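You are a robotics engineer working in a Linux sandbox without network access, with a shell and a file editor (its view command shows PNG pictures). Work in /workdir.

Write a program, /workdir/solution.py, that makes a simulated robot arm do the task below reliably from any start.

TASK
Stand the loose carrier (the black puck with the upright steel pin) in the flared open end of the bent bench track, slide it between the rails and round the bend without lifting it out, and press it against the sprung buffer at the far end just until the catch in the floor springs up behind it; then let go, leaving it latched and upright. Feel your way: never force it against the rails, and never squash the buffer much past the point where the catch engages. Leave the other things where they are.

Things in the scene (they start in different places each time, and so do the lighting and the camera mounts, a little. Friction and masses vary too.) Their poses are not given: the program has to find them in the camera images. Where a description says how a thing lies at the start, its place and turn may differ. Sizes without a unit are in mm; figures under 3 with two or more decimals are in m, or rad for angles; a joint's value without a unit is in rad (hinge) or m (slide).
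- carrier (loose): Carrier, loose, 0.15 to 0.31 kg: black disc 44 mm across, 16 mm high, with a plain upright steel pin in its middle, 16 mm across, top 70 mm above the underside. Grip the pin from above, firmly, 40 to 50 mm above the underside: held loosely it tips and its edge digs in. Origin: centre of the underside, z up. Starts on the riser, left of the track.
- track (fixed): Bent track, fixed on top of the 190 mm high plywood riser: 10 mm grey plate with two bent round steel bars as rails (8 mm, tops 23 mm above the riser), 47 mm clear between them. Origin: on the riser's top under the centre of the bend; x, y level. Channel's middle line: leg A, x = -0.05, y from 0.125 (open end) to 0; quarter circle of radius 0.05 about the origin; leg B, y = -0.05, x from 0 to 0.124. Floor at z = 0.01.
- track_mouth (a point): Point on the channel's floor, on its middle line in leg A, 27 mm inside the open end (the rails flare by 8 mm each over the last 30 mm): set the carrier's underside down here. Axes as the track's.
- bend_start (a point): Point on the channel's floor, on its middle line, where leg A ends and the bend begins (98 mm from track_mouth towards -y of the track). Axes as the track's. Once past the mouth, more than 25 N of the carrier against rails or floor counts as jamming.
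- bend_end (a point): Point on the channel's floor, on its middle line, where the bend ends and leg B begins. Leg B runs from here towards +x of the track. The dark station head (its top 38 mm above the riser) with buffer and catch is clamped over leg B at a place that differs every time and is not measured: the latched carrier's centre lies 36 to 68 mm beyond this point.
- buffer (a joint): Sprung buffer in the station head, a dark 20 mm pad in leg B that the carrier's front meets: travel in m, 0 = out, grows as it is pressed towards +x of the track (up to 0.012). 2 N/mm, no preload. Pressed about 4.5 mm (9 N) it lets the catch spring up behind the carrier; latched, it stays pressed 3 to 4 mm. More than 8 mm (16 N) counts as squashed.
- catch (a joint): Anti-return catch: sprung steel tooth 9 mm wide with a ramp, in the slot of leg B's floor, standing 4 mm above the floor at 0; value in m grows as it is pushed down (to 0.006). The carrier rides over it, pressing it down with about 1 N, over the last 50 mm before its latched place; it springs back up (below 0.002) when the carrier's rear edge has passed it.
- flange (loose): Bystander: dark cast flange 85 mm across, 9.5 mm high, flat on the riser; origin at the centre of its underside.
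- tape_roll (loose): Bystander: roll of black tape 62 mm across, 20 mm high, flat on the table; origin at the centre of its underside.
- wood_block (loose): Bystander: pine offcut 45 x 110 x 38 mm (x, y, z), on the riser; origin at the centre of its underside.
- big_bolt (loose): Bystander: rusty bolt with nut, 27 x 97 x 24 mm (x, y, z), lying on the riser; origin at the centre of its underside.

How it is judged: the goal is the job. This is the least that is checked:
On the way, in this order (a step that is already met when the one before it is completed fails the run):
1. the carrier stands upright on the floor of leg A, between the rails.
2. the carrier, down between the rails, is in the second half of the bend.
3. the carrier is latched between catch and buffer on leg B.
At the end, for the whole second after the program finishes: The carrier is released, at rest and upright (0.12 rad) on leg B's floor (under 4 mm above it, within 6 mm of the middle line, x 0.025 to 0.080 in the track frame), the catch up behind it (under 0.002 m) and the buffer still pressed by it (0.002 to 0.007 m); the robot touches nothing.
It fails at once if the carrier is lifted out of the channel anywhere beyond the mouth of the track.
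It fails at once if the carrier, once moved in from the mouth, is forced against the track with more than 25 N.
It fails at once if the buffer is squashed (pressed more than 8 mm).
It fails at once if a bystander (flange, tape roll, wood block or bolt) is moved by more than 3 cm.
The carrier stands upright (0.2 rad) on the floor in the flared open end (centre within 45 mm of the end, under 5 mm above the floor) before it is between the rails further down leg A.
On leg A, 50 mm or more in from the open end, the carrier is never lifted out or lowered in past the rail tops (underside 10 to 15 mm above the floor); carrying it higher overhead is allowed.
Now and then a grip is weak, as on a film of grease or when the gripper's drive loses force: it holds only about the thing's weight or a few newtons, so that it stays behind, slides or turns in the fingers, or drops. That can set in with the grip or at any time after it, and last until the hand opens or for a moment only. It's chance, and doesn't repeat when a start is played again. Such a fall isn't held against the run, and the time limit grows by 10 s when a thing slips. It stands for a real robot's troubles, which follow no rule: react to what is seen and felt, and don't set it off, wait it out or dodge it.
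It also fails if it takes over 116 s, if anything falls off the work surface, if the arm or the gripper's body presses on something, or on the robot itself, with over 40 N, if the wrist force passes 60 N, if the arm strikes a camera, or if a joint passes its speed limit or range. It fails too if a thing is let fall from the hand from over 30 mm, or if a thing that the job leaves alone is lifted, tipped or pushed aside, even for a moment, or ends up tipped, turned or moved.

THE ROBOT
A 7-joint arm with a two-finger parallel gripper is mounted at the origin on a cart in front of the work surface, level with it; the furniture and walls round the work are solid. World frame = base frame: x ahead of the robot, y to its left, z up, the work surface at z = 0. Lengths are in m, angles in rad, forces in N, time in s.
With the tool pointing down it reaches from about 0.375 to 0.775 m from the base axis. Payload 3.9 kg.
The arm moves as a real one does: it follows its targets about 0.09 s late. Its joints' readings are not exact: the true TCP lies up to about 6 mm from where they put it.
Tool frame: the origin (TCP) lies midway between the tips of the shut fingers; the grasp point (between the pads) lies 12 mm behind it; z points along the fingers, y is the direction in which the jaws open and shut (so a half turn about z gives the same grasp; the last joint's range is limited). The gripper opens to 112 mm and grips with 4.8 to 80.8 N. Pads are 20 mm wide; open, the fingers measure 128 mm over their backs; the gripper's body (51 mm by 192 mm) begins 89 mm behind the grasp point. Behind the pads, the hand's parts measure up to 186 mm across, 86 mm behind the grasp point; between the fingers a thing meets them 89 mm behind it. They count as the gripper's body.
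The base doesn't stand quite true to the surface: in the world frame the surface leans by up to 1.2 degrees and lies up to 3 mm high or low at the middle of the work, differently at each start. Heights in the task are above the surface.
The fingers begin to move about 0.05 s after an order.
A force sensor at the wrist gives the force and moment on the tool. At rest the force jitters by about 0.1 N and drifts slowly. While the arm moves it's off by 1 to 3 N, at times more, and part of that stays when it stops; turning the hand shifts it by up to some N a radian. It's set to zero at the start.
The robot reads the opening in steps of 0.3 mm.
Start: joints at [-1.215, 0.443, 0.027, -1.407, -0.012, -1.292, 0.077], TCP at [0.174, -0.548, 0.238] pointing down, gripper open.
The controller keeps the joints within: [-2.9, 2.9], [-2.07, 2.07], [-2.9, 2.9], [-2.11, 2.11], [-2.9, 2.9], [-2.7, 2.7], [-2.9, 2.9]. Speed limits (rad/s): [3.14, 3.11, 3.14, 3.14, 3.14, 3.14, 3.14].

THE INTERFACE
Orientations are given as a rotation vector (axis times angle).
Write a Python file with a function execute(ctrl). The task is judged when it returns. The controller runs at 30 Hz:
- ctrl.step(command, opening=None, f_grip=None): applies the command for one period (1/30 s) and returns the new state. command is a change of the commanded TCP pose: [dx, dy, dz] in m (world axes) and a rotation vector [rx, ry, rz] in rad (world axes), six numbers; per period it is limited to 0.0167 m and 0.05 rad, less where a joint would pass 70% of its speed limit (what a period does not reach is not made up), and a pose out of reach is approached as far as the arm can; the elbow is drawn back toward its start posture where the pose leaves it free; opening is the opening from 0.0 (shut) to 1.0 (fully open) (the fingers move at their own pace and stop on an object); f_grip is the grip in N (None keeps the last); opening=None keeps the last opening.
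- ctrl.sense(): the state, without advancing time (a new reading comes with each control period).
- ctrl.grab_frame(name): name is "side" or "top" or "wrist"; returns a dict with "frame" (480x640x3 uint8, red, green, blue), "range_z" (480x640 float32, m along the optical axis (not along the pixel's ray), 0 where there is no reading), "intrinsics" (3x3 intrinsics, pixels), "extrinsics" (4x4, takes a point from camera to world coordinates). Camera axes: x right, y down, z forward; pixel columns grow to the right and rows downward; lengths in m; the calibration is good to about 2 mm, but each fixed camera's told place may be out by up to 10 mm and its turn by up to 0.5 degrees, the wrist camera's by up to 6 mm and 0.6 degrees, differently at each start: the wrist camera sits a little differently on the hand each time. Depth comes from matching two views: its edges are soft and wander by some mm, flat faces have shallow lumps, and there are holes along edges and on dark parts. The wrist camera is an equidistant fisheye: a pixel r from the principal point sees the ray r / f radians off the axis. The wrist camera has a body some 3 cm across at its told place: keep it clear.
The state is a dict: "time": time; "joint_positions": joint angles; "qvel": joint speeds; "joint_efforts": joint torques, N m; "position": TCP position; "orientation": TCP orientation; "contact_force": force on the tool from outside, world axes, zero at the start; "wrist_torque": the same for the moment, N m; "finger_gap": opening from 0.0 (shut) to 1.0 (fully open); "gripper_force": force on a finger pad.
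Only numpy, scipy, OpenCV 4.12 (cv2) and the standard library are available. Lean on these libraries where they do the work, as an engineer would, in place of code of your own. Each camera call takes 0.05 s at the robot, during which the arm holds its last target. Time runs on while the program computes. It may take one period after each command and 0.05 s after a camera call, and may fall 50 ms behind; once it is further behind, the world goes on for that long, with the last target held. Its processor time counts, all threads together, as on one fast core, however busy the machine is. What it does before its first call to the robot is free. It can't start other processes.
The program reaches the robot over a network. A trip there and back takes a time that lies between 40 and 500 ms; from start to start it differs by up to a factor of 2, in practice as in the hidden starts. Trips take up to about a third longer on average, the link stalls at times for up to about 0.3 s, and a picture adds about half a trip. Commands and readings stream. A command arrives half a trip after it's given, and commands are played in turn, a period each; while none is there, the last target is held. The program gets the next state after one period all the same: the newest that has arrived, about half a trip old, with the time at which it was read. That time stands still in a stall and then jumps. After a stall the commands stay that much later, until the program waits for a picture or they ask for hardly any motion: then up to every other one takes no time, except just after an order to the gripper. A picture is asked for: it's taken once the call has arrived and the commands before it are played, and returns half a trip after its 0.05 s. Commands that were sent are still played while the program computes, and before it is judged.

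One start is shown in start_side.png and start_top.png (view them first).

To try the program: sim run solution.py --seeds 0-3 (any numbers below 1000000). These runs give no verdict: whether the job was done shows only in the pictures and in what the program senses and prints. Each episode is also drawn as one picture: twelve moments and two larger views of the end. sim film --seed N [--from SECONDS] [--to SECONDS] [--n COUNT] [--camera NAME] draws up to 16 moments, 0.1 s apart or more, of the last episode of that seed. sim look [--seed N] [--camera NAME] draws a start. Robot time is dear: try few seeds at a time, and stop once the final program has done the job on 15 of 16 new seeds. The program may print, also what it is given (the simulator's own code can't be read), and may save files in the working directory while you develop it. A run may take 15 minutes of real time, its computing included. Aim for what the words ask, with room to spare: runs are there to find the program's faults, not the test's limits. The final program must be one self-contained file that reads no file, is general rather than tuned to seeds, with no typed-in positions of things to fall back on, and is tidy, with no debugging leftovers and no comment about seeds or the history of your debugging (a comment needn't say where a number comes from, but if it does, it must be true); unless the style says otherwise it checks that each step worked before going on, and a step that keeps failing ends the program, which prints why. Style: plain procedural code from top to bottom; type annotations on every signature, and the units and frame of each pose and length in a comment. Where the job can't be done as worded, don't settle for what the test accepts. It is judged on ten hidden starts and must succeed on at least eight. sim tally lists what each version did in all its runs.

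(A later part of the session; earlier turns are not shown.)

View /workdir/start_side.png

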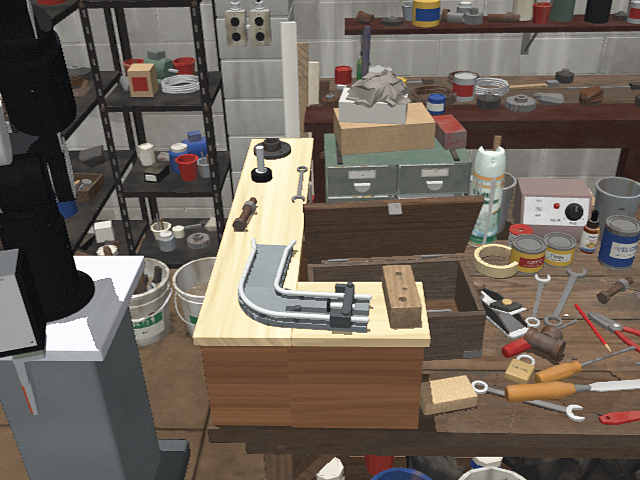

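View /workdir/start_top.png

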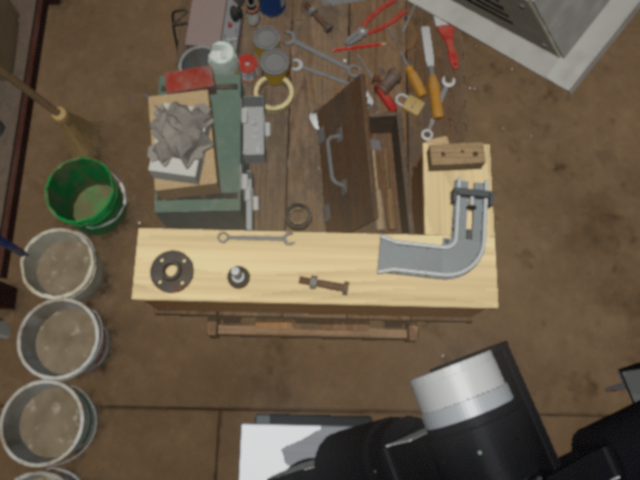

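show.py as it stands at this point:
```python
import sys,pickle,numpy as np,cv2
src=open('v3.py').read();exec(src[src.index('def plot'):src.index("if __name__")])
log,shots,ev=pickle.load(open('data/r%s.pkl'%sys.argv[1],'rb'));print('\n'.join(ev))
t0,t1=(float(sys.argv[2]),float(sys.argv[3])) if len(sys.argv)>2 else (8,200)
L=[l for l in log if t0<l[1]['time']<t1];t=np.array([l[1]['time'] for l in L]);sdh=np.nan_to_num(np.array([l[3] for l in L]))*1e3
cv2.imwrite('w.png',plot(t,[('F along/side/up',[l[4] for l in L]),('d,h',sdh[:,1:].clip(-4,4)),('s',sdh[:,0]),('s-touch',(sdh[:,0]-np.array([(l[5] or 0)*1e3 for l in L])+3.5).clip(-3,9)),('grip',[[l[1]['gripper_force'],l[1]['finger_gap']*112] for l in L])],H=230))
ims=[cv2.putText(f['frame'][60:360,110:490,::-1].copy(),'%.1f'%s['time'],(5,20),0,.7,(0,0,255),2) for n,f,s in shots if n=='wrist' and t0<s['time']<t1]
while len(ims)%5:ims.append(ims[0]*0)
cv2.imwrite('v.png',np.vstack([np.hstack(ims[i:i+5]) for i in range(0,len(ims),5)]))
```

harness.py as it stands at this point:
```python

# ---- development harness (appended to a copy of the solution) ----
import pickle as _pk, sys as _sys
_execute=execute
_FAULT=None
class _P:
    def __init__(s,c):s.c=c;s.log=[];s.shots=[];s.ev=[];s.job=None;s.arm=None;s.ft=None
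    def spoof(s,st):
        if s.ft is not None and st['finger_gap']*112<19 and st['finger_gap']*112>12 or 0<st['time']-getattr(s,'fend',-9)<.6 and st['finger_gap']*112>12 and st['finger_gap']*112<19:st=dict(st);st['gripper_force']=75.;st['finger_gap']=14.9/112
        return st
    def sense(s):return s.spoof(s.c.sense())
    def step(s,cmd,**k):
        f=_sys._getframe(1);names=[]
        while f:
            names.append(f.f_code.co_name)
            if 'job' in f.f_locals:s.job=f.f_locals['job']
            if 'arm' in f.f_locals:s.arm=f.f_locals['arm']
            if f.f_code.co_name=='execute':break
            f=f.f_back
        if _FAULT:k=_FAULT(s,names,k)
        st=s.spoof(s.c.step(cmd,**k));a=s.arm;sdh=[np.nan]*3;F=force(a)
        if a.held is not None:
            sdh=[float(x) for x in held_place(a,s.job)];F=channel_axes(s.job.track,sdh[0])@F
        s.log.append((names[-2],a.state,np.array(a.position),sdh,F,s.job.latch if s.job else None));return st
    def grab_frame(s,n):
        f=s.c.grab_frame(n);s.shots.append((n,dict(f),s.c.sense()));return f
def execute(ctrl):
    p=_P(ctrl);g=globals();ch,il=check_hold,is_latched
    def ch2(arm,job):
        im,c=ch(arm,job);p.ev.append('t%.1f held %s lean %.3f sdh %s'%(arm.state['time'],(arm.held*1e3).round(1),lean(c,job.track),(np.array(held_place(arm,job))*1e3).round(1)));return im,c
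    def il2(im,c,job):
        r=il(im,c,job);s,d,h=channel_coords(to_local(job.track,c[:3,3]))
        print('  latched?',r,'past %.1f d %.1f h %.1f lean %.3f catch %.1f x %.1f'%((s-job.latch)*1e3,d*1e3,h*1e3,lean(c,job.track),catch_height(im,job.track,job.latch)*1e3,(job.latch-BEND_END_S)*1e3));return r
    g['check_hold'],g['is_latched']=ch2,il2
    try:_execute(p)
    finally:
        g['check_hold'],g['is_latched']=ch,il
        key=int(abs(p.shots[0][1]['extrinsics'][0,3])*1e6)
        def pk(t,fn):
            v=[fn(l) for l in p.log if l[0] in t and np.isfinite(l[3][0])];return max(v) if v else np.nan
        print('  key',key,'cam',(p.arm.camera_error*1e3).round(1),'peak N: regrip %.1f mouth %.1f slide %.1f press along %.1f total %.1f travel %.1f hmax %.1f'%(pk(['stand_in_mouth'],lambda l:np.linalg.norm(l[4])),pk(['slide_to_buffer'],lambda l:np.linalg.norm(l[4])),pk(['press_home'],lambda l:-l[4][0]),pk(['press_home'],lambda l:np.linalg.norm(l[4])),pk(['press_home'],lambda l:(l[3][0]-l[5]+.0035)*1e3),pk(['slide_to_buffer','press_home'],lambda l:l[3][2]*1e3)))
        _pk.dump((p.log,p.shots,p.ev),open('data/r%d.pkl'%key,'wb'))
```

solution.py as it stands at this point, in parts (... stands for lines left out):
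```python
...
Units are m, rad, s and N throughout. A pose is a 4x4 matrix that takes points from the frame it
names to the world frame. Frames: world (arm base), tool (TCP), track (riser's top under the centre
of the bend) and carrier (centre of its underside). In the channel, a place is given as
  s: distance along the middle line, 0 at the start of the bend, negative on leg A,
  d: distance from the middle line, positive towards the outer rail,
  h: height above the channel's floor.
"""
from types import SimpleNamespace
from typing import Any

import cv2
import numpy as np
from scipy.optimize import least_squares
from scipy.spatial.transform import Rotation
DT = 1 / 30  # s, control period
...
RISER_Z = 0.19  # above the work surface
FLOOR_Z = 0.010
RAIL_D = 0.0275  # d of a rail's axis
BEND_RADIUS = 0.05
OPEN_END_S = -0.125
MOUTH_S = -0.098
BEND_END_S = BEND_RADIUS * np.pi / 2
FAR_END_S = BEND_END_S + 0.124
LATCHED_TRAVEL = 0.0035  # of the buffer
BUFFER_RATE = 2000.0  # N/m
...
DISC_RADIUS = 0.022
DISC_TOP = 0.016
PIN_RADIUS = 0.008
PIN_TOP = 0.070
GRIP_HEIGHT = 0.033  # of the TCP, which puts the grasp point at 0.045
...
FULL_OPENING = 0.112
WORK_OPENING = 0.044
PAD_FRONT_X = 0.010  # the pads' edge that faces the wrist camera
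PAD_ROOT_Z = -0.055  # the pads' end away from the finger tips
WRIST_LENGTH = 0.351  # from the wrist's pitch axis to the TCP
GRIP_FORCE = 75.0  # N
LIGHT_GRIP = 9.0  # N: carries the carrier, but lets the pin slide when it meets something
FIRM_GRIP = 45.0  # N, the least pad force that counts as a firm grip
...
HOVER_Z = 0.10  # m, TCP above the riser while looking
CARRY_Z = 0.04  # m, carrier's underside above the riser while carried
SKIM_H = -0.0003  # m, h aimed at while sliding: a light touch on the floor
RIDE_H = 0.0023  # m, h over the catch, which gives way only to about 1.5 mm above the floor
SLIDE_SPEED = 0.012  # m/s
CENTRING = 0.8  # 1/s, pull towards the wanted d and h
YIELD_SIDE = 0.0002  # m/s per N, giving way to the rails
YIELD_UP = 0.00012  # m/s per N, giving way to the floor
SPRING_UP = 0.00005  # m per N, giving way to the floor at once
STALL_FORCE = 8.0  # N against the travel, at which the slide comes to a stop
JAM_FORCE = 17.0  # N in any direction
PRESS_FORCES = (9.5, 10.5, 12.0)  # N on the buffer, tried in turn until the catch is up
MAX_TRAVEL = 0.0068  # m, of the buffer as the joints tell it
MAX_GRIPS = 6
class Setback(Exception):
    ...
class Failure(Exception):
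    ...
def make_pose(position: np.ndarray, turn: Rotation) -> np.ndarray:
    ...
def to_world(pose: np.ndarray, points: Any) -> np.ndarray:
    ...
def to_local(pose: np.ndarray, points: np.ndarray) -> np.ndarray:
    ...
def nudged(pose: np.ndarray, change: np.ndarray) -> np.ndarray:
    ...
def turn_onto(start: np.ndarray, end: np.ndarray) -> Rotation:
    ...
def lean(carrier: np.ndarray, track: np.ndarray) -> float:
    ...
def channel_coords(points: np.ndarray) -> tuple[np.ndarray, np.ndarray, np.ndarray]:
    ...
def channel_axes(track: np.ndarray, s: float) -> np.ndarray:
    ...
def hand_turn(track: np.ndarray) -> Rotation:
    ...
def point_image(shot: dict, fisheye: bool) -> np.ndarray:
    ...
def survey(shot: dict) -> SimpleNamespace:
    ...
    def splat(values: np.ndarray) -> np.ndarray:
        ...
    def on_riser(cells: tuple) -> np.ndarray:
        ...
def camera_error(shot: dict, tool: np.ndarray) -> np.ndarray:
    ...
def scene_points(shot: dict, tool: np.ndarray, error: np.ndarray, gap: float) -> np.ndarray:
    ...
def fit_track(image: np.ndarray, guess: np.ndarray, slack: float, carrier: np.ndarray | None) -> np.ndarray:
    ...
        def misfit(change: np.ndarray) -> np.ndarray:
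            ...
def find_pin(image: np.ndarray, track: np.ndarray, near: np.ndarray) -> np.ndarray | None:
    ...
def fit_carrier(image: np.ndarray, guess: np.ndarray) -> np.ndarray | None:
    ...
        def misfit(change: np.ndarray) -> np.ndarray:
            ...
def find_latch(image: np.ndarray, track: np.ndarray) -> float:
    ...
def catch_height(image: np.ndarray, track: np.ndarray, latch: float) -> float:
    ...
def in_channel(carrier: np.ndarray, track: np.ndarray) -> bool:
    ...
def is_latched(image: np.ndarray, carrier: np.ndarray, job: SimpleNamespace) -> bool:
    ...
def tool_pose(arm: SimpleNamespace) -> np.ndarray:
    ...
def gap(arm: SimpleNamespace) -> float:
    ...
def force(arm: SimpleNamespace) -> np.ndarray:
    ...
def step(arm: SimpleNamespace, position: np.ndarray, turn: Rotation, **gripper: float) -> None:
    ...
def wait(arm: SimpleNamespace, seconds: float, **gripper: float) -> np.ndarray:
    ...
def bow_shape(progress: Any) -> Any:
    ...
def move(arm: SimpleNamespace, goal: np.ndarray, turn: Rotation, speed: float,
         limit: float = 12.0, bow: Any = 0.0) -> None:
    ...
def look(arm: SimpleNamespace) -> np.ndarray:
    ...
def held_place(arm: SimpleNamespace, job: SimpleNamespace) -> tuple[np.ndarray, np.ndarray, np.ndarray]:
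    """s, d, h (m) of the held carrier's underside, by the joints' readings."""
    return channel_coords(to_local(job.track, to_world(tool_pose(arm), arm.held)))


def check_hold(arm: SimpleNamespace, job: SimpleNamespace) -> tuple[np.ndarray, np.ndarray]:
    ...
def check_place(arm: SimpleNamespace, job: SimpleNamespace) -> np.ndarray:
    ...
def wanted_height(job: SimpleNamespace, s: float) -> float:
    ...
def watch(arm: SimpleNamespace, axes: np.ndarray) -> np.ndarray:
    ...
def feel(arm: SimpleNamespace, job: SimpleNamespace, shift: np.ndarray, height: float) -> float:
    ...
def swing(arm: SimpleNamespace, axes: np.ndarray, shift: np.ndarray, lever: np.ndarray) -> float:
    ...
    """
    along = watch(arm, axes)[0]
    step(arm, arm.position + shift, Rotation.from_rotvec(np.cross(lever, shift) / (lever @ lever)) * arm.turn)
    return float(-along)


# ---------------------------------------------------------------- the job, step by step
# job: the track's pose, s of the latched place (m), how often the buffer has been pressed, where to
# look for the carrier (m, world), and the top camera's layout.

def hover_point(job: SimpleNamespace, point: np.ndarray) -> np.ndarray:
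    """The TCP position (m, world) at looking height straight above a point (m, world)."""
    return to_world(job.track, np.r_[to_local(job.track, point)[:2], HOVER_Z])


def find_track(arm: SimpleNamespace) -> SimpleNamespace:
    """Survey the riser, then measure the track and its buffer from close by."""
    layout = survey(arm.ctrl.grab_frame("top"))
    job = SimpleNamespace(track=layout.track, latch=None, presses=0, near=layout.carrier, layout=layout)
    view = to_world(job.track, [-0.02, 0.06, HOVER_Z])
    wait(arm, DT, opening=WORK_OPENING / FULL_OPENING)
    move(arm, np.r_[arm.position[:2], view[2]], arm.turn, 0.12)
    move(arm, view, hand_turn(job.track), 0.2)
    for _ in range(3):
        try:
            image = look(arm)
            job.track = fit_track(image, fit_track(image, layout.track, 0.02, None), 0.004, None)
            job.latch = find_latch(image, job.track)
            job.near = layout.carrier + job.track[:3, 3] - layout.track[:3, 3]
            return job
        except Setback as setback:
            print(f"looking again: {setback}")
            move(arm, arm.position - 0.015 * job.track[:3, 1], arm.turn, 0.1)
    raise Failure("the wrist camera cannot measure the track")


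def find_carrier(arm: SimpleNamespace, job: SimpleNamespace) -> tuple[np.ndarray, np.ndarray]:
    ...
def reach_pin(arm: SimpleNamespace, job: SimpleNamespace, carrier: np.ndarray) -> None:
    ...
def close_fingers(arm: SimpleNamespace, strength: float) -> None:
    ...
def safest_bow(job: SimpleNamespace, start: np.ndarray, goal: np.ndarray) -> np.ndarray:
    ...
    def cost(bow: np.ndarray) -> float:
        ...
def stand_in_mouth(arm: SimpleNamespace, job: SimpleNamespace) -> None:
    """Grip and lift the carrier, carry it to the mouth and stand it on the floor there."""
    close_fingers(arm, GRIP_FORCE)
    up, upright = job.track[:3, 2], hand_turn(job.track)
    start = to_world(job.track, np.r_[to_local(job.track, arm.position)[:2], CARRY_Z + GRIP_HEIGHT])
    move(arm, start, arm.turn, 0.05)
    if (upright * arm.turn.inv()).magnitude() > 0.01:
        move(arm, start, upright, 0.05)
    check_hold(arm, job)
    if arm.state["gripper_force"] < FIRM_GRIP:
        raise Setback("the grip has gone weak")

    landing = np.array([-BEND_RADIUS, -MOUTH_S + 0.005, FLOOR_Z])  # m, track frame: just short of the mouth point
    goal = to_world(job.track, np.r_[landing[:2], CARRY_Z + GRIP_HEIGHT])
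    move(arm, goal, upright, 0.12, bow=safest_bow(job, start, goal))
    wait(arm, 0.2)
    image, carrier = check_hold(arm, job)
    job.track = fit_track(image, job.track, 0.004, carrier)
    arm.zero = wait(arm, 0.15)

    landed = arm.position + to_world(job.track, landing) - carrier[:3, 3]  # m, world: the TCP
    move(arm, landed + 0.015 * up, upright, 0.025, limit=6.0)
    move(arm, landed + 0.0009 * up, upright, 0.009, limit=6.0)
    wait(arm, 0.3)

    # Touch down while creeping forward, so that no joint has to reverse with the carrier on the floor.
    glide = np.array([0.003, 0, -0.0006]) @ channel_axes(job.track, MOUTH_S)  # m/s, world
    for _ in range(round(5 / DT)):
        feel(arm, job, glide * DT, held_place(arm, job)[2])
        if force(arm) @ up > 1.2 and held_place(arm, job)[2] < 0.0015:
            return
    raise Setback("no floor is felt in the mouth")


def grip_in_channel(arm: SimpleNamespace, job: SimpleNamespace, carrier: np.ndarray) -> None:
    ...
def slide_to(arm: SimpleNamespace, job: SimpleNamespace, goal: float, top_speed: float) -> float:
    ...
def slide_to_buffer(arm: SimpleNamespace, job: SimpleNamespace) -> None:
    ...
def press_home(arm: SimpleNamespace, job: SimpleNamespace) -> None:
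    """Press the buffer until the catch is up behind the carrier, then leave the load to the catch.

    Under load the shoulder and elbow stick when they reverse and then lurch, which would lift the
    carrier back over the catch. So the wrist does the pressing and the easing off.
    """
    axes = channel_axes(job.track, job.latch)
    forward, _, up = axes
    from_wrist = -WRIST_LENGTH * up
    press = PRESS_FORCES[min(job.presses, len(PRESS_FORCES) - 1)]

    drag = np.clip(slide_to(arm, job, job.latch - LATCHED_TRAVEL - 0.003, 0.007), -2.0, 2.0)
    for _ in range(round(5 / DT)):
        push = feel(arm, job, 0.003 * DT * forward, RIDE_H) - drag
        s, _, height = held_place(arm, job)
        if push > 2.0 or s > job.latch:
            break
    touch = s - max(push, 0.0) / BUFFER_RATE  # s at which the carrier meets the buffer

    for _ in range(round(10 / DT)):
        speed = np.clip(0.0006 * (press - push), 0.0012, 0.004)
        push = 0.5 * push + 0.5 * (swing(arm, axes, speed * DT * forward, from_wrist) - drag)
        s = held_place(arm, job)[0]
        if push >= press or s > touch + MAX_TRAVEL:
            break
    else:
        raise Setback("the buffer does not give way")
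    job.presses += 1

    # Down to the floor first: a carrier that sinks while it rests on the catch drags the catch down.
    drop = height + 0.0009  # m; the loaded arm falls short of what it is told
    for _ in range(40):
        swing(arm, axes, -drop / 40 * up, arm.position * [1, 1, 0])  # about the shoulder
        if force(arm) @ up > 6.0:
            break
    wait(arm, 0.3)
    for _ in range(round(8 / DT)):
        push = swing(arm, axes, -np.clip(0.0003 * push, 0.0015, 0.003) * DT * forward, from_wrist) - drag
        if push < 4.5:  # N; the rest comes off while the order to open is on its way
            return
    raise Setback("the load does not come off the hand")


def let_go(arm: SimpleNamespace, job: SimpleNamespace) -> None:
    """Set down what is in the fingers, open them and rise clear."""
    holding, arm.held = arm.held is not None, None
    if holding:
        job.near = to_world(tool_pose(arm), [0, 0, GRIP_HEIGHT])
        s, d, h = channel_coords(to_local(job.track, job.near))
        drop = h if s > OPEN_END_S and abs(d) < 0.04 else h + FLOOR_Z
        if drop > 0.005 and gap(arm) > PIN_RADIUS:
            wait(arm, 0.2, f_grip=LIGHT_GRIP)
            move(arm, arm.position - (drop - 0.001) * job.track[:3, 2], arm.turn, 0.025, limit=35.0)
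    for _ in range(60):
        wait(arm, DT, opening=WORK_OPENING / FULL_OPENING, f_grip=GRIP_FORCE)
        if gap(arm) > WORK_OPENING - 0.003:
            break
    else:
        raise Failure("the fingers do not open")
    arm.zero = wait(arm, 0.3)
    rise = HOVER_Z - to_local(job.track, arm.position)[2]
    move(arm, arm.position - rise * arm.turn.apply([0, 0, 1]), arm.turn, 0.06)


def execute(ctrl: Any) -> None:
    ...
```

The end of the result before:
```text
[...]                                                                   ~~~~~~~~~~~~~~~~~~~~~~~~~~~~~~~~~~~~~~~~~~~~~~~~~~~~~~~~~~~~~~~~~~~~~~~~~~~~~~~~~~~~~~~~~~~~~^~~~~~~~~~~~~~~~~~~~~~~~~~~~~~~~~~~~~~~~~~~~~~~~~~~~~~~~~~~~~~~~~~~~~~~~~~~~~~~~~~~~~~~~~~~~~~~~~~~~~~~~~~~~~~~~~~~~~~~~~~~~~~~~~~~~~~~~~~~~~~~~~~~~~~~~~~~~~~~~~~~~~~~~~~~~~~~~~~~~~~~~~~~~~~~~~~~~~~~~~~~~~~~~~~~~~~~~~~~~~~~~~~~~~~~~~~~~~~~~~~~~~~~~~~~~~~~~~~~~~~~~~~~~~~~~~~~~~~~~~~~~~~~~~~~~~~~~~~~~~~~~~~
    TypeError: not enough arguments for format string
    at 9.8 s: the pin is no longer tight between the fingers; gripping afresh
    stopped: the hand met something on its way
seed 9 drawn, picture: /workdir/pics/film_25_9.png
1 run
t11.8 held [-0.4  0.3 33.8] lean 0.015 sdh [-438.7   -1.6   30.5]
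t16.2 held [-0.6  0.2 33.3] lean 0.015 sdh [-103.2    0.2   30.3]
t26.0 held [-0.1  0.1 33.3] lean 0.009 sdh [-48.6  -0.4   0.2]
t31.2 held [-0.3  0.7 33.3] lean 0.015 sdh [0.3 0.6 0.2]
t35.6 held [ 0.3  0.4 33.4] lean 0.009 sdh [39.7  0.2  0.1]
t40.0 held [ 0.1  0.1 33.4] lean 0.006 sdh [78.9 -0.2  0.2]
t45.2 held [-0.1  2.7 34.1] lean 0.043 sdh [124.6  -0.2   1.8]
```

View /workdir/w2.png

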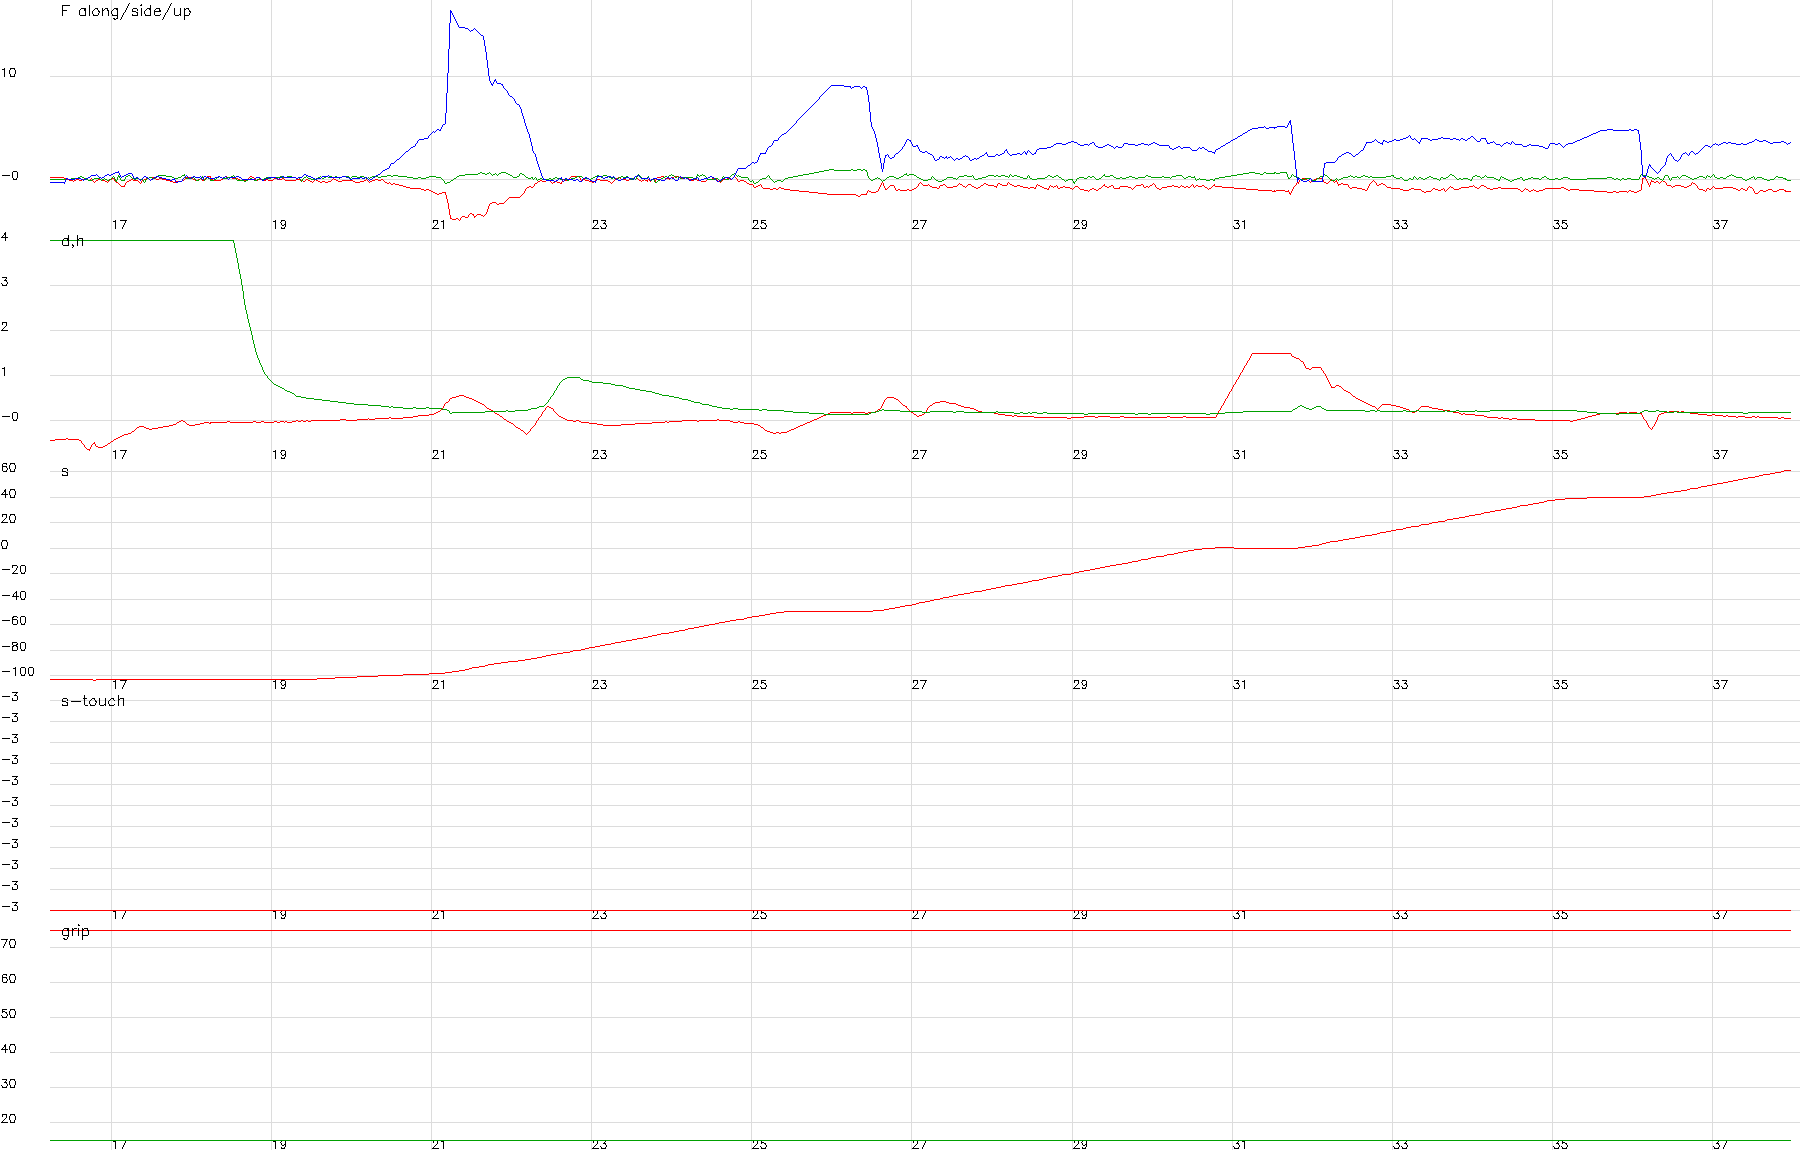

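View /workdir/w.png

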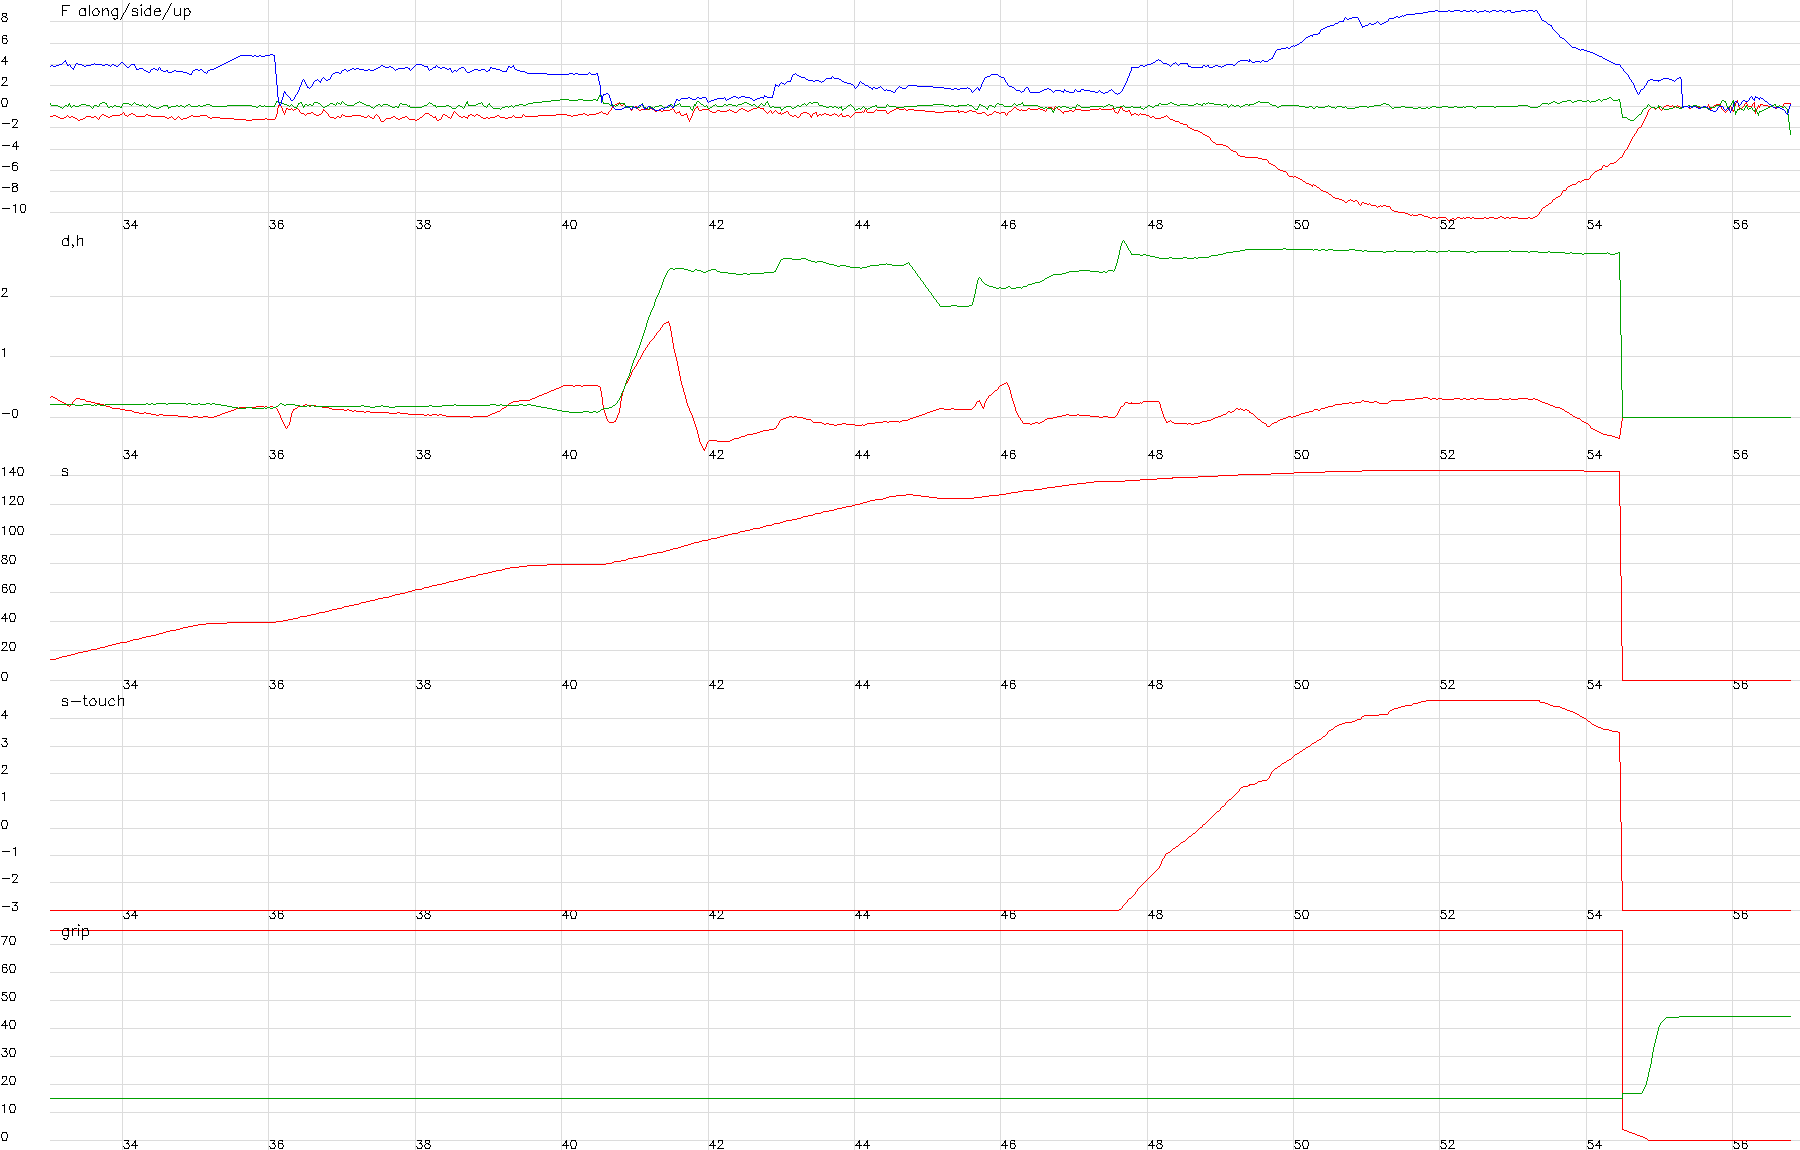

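```bash
cd /workdir; sim film --seed 9 --from 8.6 --to 10.8 --n 12 --camera wrist
```

```text
picture: /workdir/pics/part_1_9.png
```

View /workdir/pics/part_1_9.png

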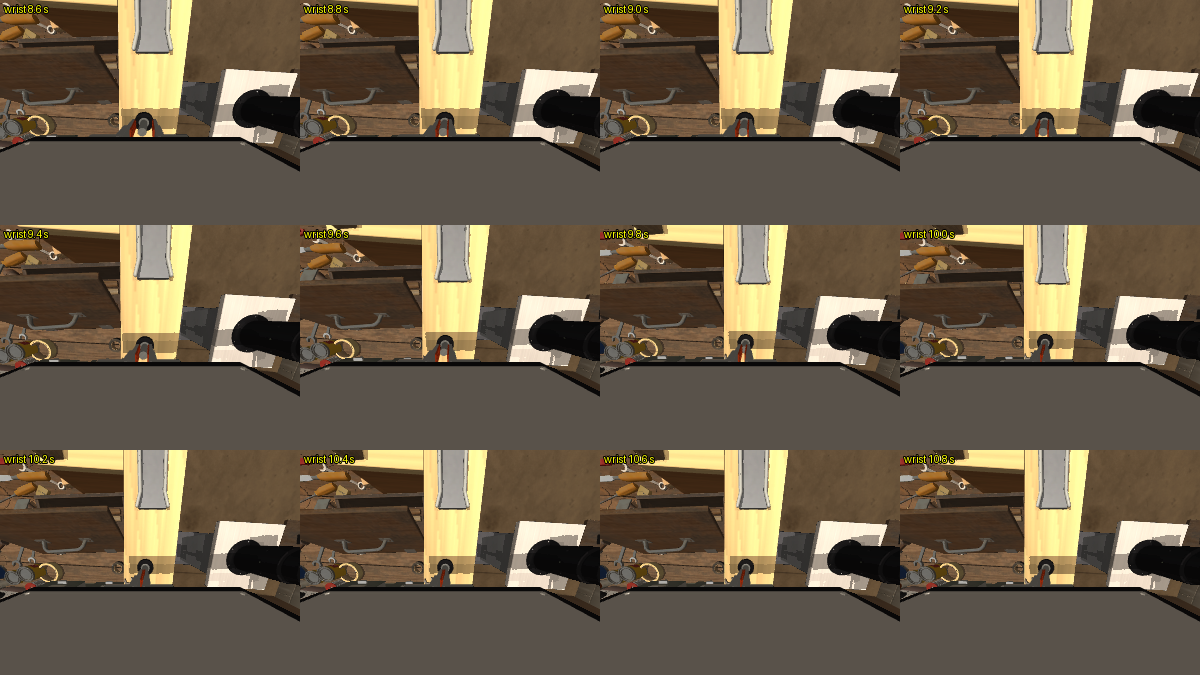

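```bash
cd /workdir; python3 - <<'E'
s=open('solution.py').read()
def rep(a,b,n=1):
    global s
    assert s.count(a)==n,(a,s.count(a))
    s=s.replace(a,b)
a=s.index("def let_go");b=s.index("    for _ in range(60):\n        wait(arm, DT, opening=WORK")
s=s[:a]+'''def clearance(job: SimpleNamespace, base: np.ndarray) -> float:
    """How far (m) a carrier's origin (m, world) is above the channel's floor or the riser below it."""
    s, d, h = channel_coords(to_local(job.track, base))
    over_track = s > OPEN_END_S - DISC_RADIUS and abs(d) < 0.04 + DISC_RADIUS
    return float(h if over_track else h + FLOOR_Z)


def set_down(arm: SimpleNamespace, job: SimpleNamespace) -> None:
    """Lower the raised hand until the carrier, if it still hangs in the fingers, all but stands."""
    carrier = find_pin(look(arm), job.track, job.near)
    if abs(gap(arm) - 2 * PIN_RADIUS) > 0.003:
        return
    drop = clearance(job, job.near if carrier is None else carrier[:3, 3])
    if drop > 0.004:
        wait(arm, 0.2, f_grip=LIGHT_GRIP)
        move(arm, arm.position - (drop - 0.002) * job.track[:3, 2], arm.turn, 0.015, limit=JAM_FORCE)


def let_go(arm: SimpleNamespace, job: SimpleNamespace) -> None:
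    """Set down what is in the fingers, open them and rise clear."""
    if arm.held is not None:
        job.near, arm.held = to_world(tool_pose(arm), arm.held), None
        if clearance(job, job.near) > 0.006:
            with suppress(Setback):  # it has landed early
                set_down(arm, job)
'''+s[b:]
rep("from types import","from contextlib import suppress\nfrom types import")
rep("-MOUTH_S + 0.005","-MOUTH_S + 0.007")
rep("landed + 0.0009 * up","landed + 0.0008 * up")
a=s.index("    glide = np.array");b=s.index('    raise Setback("no floor is felt')
s=s[:a]+'''    glide = np.array([0.005, 0, -0.0004]) @ channel_axes(job.track, MOUTH_S)  # m/s, world
    job.floor_error = 0.0
    for _ in range(round(5 / DT)):
        height = held_place(arm, job)[2]
        if force(arm) @ up > 1.2 and height < 0.0015:
            job.floor_error = float(np.clip(height, -0.0006, 0.0006))
            step(arm, arm.position + 0.0002 * up, upright)  # takes back what was commanded since the touch
            return
        feel(arm, job, glide * DT, height)
'''+s[b:]
rep('''    """s, d, h (m) of the held carrier's underside, by the joints' readings."""
    return channel_coords(to_local(job.track, to_world(tool_pose(arm), arm.held)))''','''    """s, d, h (m) of the held carrier's underside, by the joints' readings."""
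    s, d, h = channel_coords(to_local(job.track, to_world(tool_pose(arm), arm.held)))
    return s, d, h - job.floor_error''')
rep("latch=None, presses=0,","latch=None, floor_error=0.0, presses=0,\n                         ")
rep('''# job: the track's pose, s of the latched place (m), how often the buffer has been pressed, where to
# look for the carrier (m, world), and the top camera's layout.''','''# job: the track's pose, s of the latched place (m), how much higher the floor was felt than seen (m),
# how often the buffer has been pressed, where to look for the carrier (m, world), and the top
# camera's layout.''')
open('solution.py','w').write(s)
h=open('harness.py').read()
h=h.replace("%(pk(['stand_in_mouth']","%(pk(['grip_in_channel'],lambda l:np.linalg.norm(l[4])),pk(['stand_in_mouth']")
open('harness.py','w').write(h)
E
grep -c "pk(\['grip_in_channel" harness.py
cat solution.py harness.py fault2.py > fc.py; echo "_PLAN=[lambda n,s,h,j:s>j.latch-.05 and h<.004,lambda n,s,h,j:s>j.latch-.025,lambda n,s,h,j:'swing' in n]" >> fc.py; sim run fc.py --seeds 9;  python3 show.py $(ls -t data/r* | head -1 | tr -dc 0-9) 8 120
```

View /workdir/w.png

```text
1
seed 9: ran (79.78 s, 1.85 s of it while the program computed)
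  peaks (forces smoothed over 0.04 s; joint_speed as a share of its limit): {'wrist_N': 15.22, 'joint_speed': 0.27}
  printed:
      FAULT at 37.0 s=-50
    at 37.3 s: the grip has gone weak; gripping afresh
      latched? False past -38.6 d -0.2 h 1.2 lean 0.060 catch nan x 58.0
      FAULT at 46.5 s=-25
    at 46.8 s: the grip has gone weak; gripping afresh
      latched? False past -19.7 d -0.3 h 1.7 lean 0.082 catch nan x 58.0
      FAULT at 58.1 s=-1
    at 58.5 s: the grip has gone weak; gripping afresh
      latched? False past -3.9 d -0.5 h 0.9 lean 0.051 catch 0.9 x 58.0
      latched? True past 0.2 d -0.2 h -0.0 lean 0.004 catch 3.1 x 58.0
    done at 78.2 s: the carrier stands latched and released
      key 202094 cam [-0.7  2.7 -1.6] peak N: regrip 11.9 mouth 2.8 slide 11.8 press along 12.6 total 16.7 travel 6.5 hmax 4.7
seed 9 drawn, picture: /workdir/pics/film_26_9.png
1 run
t10.3 held [-0.4  0.4 33.9] lean 0.005 sdh [-270.5  -16.4   30.1]
t12.8 held [ 0.2  0.7 33.7] lean 0.009 sdh [-105.2   -0.    29.3]
t21.7 held [-0.4  0.5 33.7] lean 0.007 sdh [-48.7  -0.3  -0.3]
t26.9 held [-0.7  0.1 33.7] lean 0.002 sdh [-0.1 -0.5 -0.3]
t31.3 held [-0.2  0.1 33.8] lean 0.006 sdh [39.6  0.3 -0.5]
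t35.6 held [-0.4  0.5 33.8] lean 0.007 sdh [78.  -0.1  1. ]
t44.7 held [-0.7 -0.4 33.5] lean 0.009 sdh [96.7 -0.5  1.3]
t54.0 held [ 0.1  0.8 33.8] lean 0.017 sdh [118.6   0.    1.8]
t65.8 held [-0.1  0.8 33.6] lean 0.017 sdh [ 1.334e+02 -1.000e-01  1.800e+00]
```

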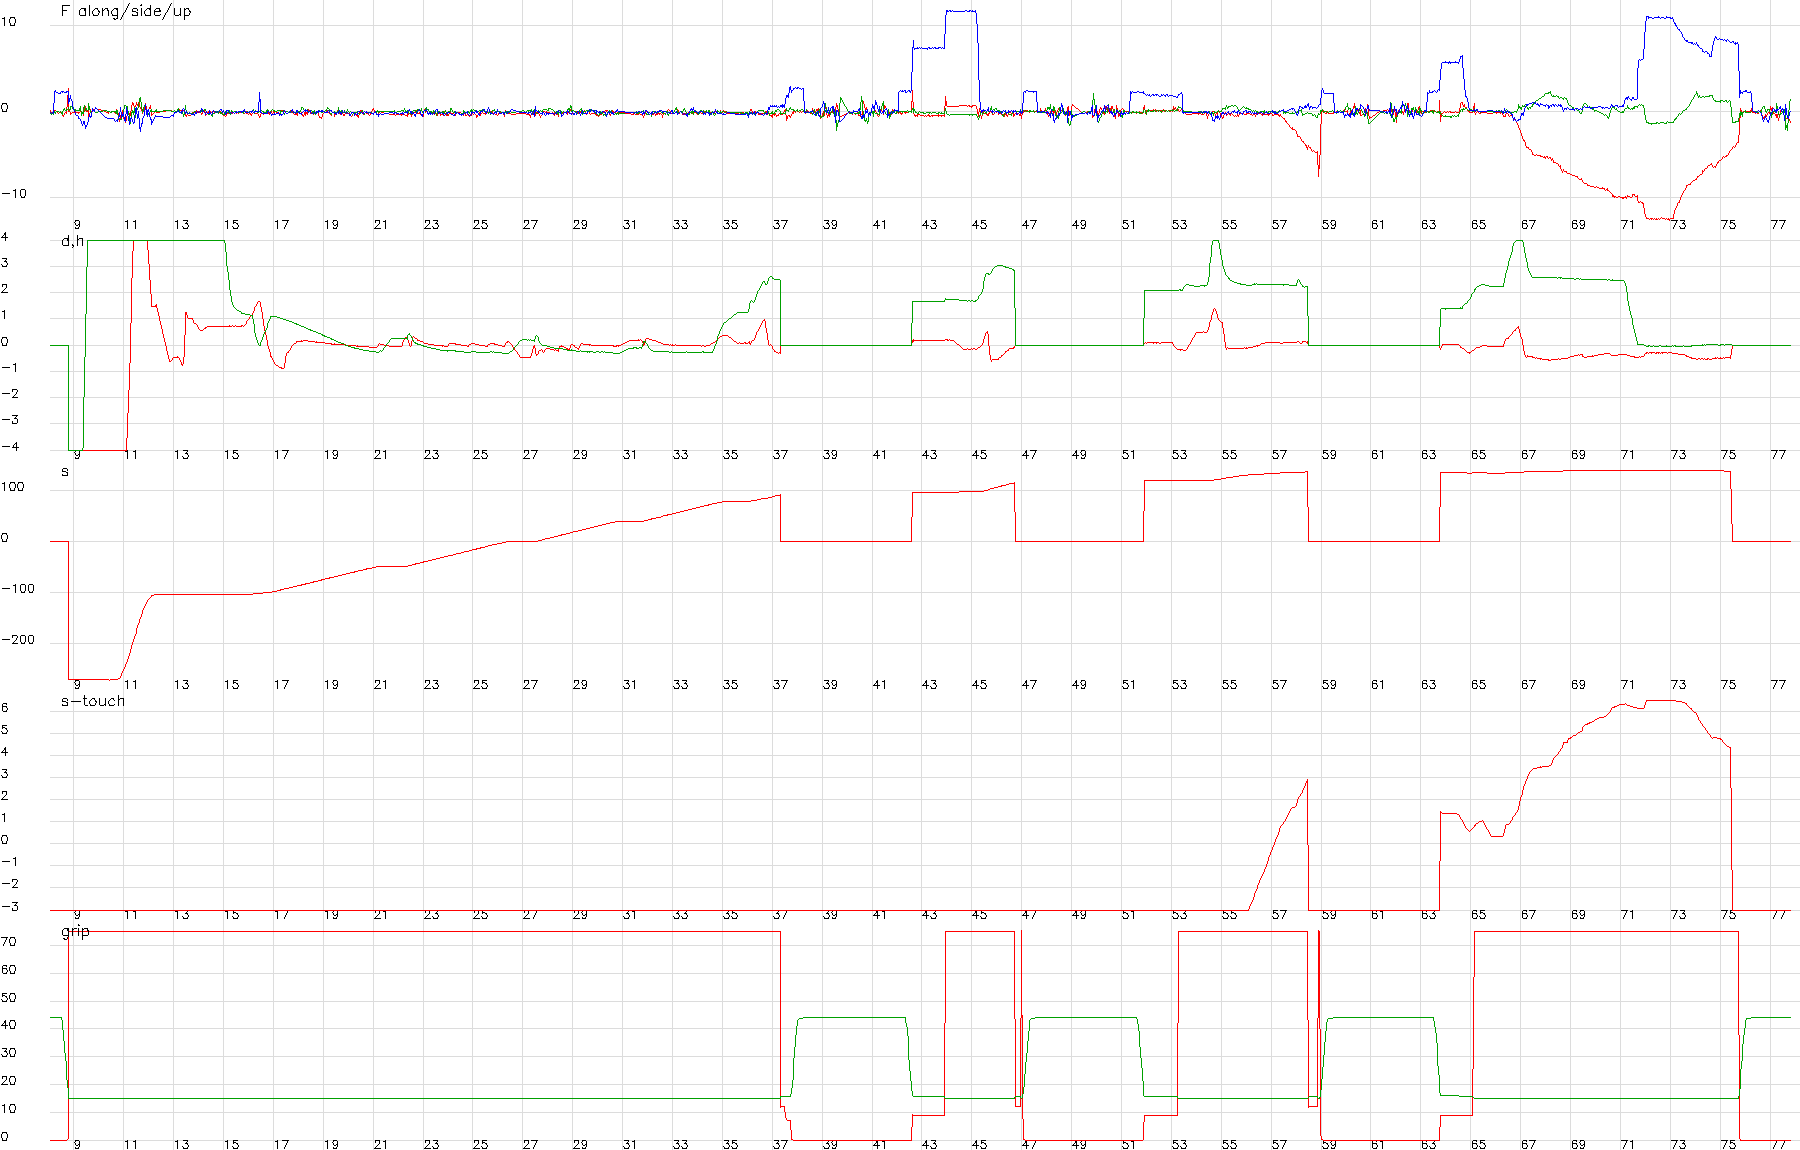

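```bash
cd /workdir; python3 - <<'E'
s=open('solution.py').read()
def rep(a,b,n=1):
    global s
    assert s.count(a)==n,(a,s.count(a))
    s=s.replace(a,b)
rep("        s, _, height = held_place(arm, job)\n        if push > 2.0","        s = held_place(arm, job)[0]\n        if push > 2.0")
rep("drop = height + 0.0009","drop = held_place(arm, job)[2] + 0.0009")
rep("opening=WORK_OPENING / FULL_OPENING, f_grip=GRIP_FORCE)","opening=WORK_OPENING / FULL_OPENING)")
open('solution.py','w').write(s)
E
mk(){ cat solution.py harness.py fault.py > $1; echo "_PLAN=[$2]" >> $1; }
mk fd.py "(lambda n,s,h,j:h>.02,.35),(lambda n,s,h,j:h>.028 and s>-.2,.075)"
sim run fd.py --seeds 10;  python3 show.py $(ls -t data/r* | head -1 | tr -dc 0-9) 8 42
```

View /workdir/v.png

```text
seed 10: ran (69.43 s, 1.53 s of it while the program computed)
  peaks (forces smoothed over 0.04 s; joint_speed as a share of its limit): {'wrist_N': 10.6, 'joint_speed': 0.29}
  printed:
      FAULT at 10.2 s=-337 h=21
    at 10.7 s: the carrier has slipped in the fingers; gripping afresh
      latched? False past -469.5 d 36.0 h -8.2 lean 0.010 catch nan x 52.1
      FAULT at 19.1 s=-198 h=31
    at 19.6 s: the pin is no longer tight between the fingers; gripping afresh
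      latched? False past -283.9 d 53.6 h -9.2 lean 0.005 catch 3.8 x 52.1
      latched? True past -0.2 d -0.2 h -0.1 lean 0.005 catch 3.5 x 51.9
    done at 67.9 s: the carrier stands latched and released
      key 215178 cam [-4.3 -3.5  3.5] peak N: regrip nan mouth 11.6 slide 4.6 press along 10.4 total 11.6 travel 5.7 hmax 2.9
seed 10 drawn, picture: /workdir/pics/film_27_10.png
1 run
t17.4 held [-0.3 -0.3 33.7] lean 0.001 sdh [-338.9   35.9   29.9]
t26.3 held [-1.1 -0.5 33.3] lean 0.004 sdh [-154.2   52.9   30.3]
t27.8 held [-1.1  0.  33.2] lean 0.003 sdh [-106.    -0.7   30.2]
t36.6 held [-0.9 -0.3 33.3] lean 0.003 sdh [-48.8  -0.4  -0.2]
t41.8 held [-0.8 -0.1 33.3] lean 0.008 sdh [ 0.8  0.3 -0.1]
t46.1 held [-0.7 -0.1 33.3] lean 0.006 sdh [39.2 -0.  -0.3]
t50.3 held [-0.7 -0.2 33.3] lean 0.005 sdh [78.6  0.1  2.4]
t54.4 held [-1.  -0.1 33.3] lean 0.002 sdh [114.7  -0.8   2.4]
```

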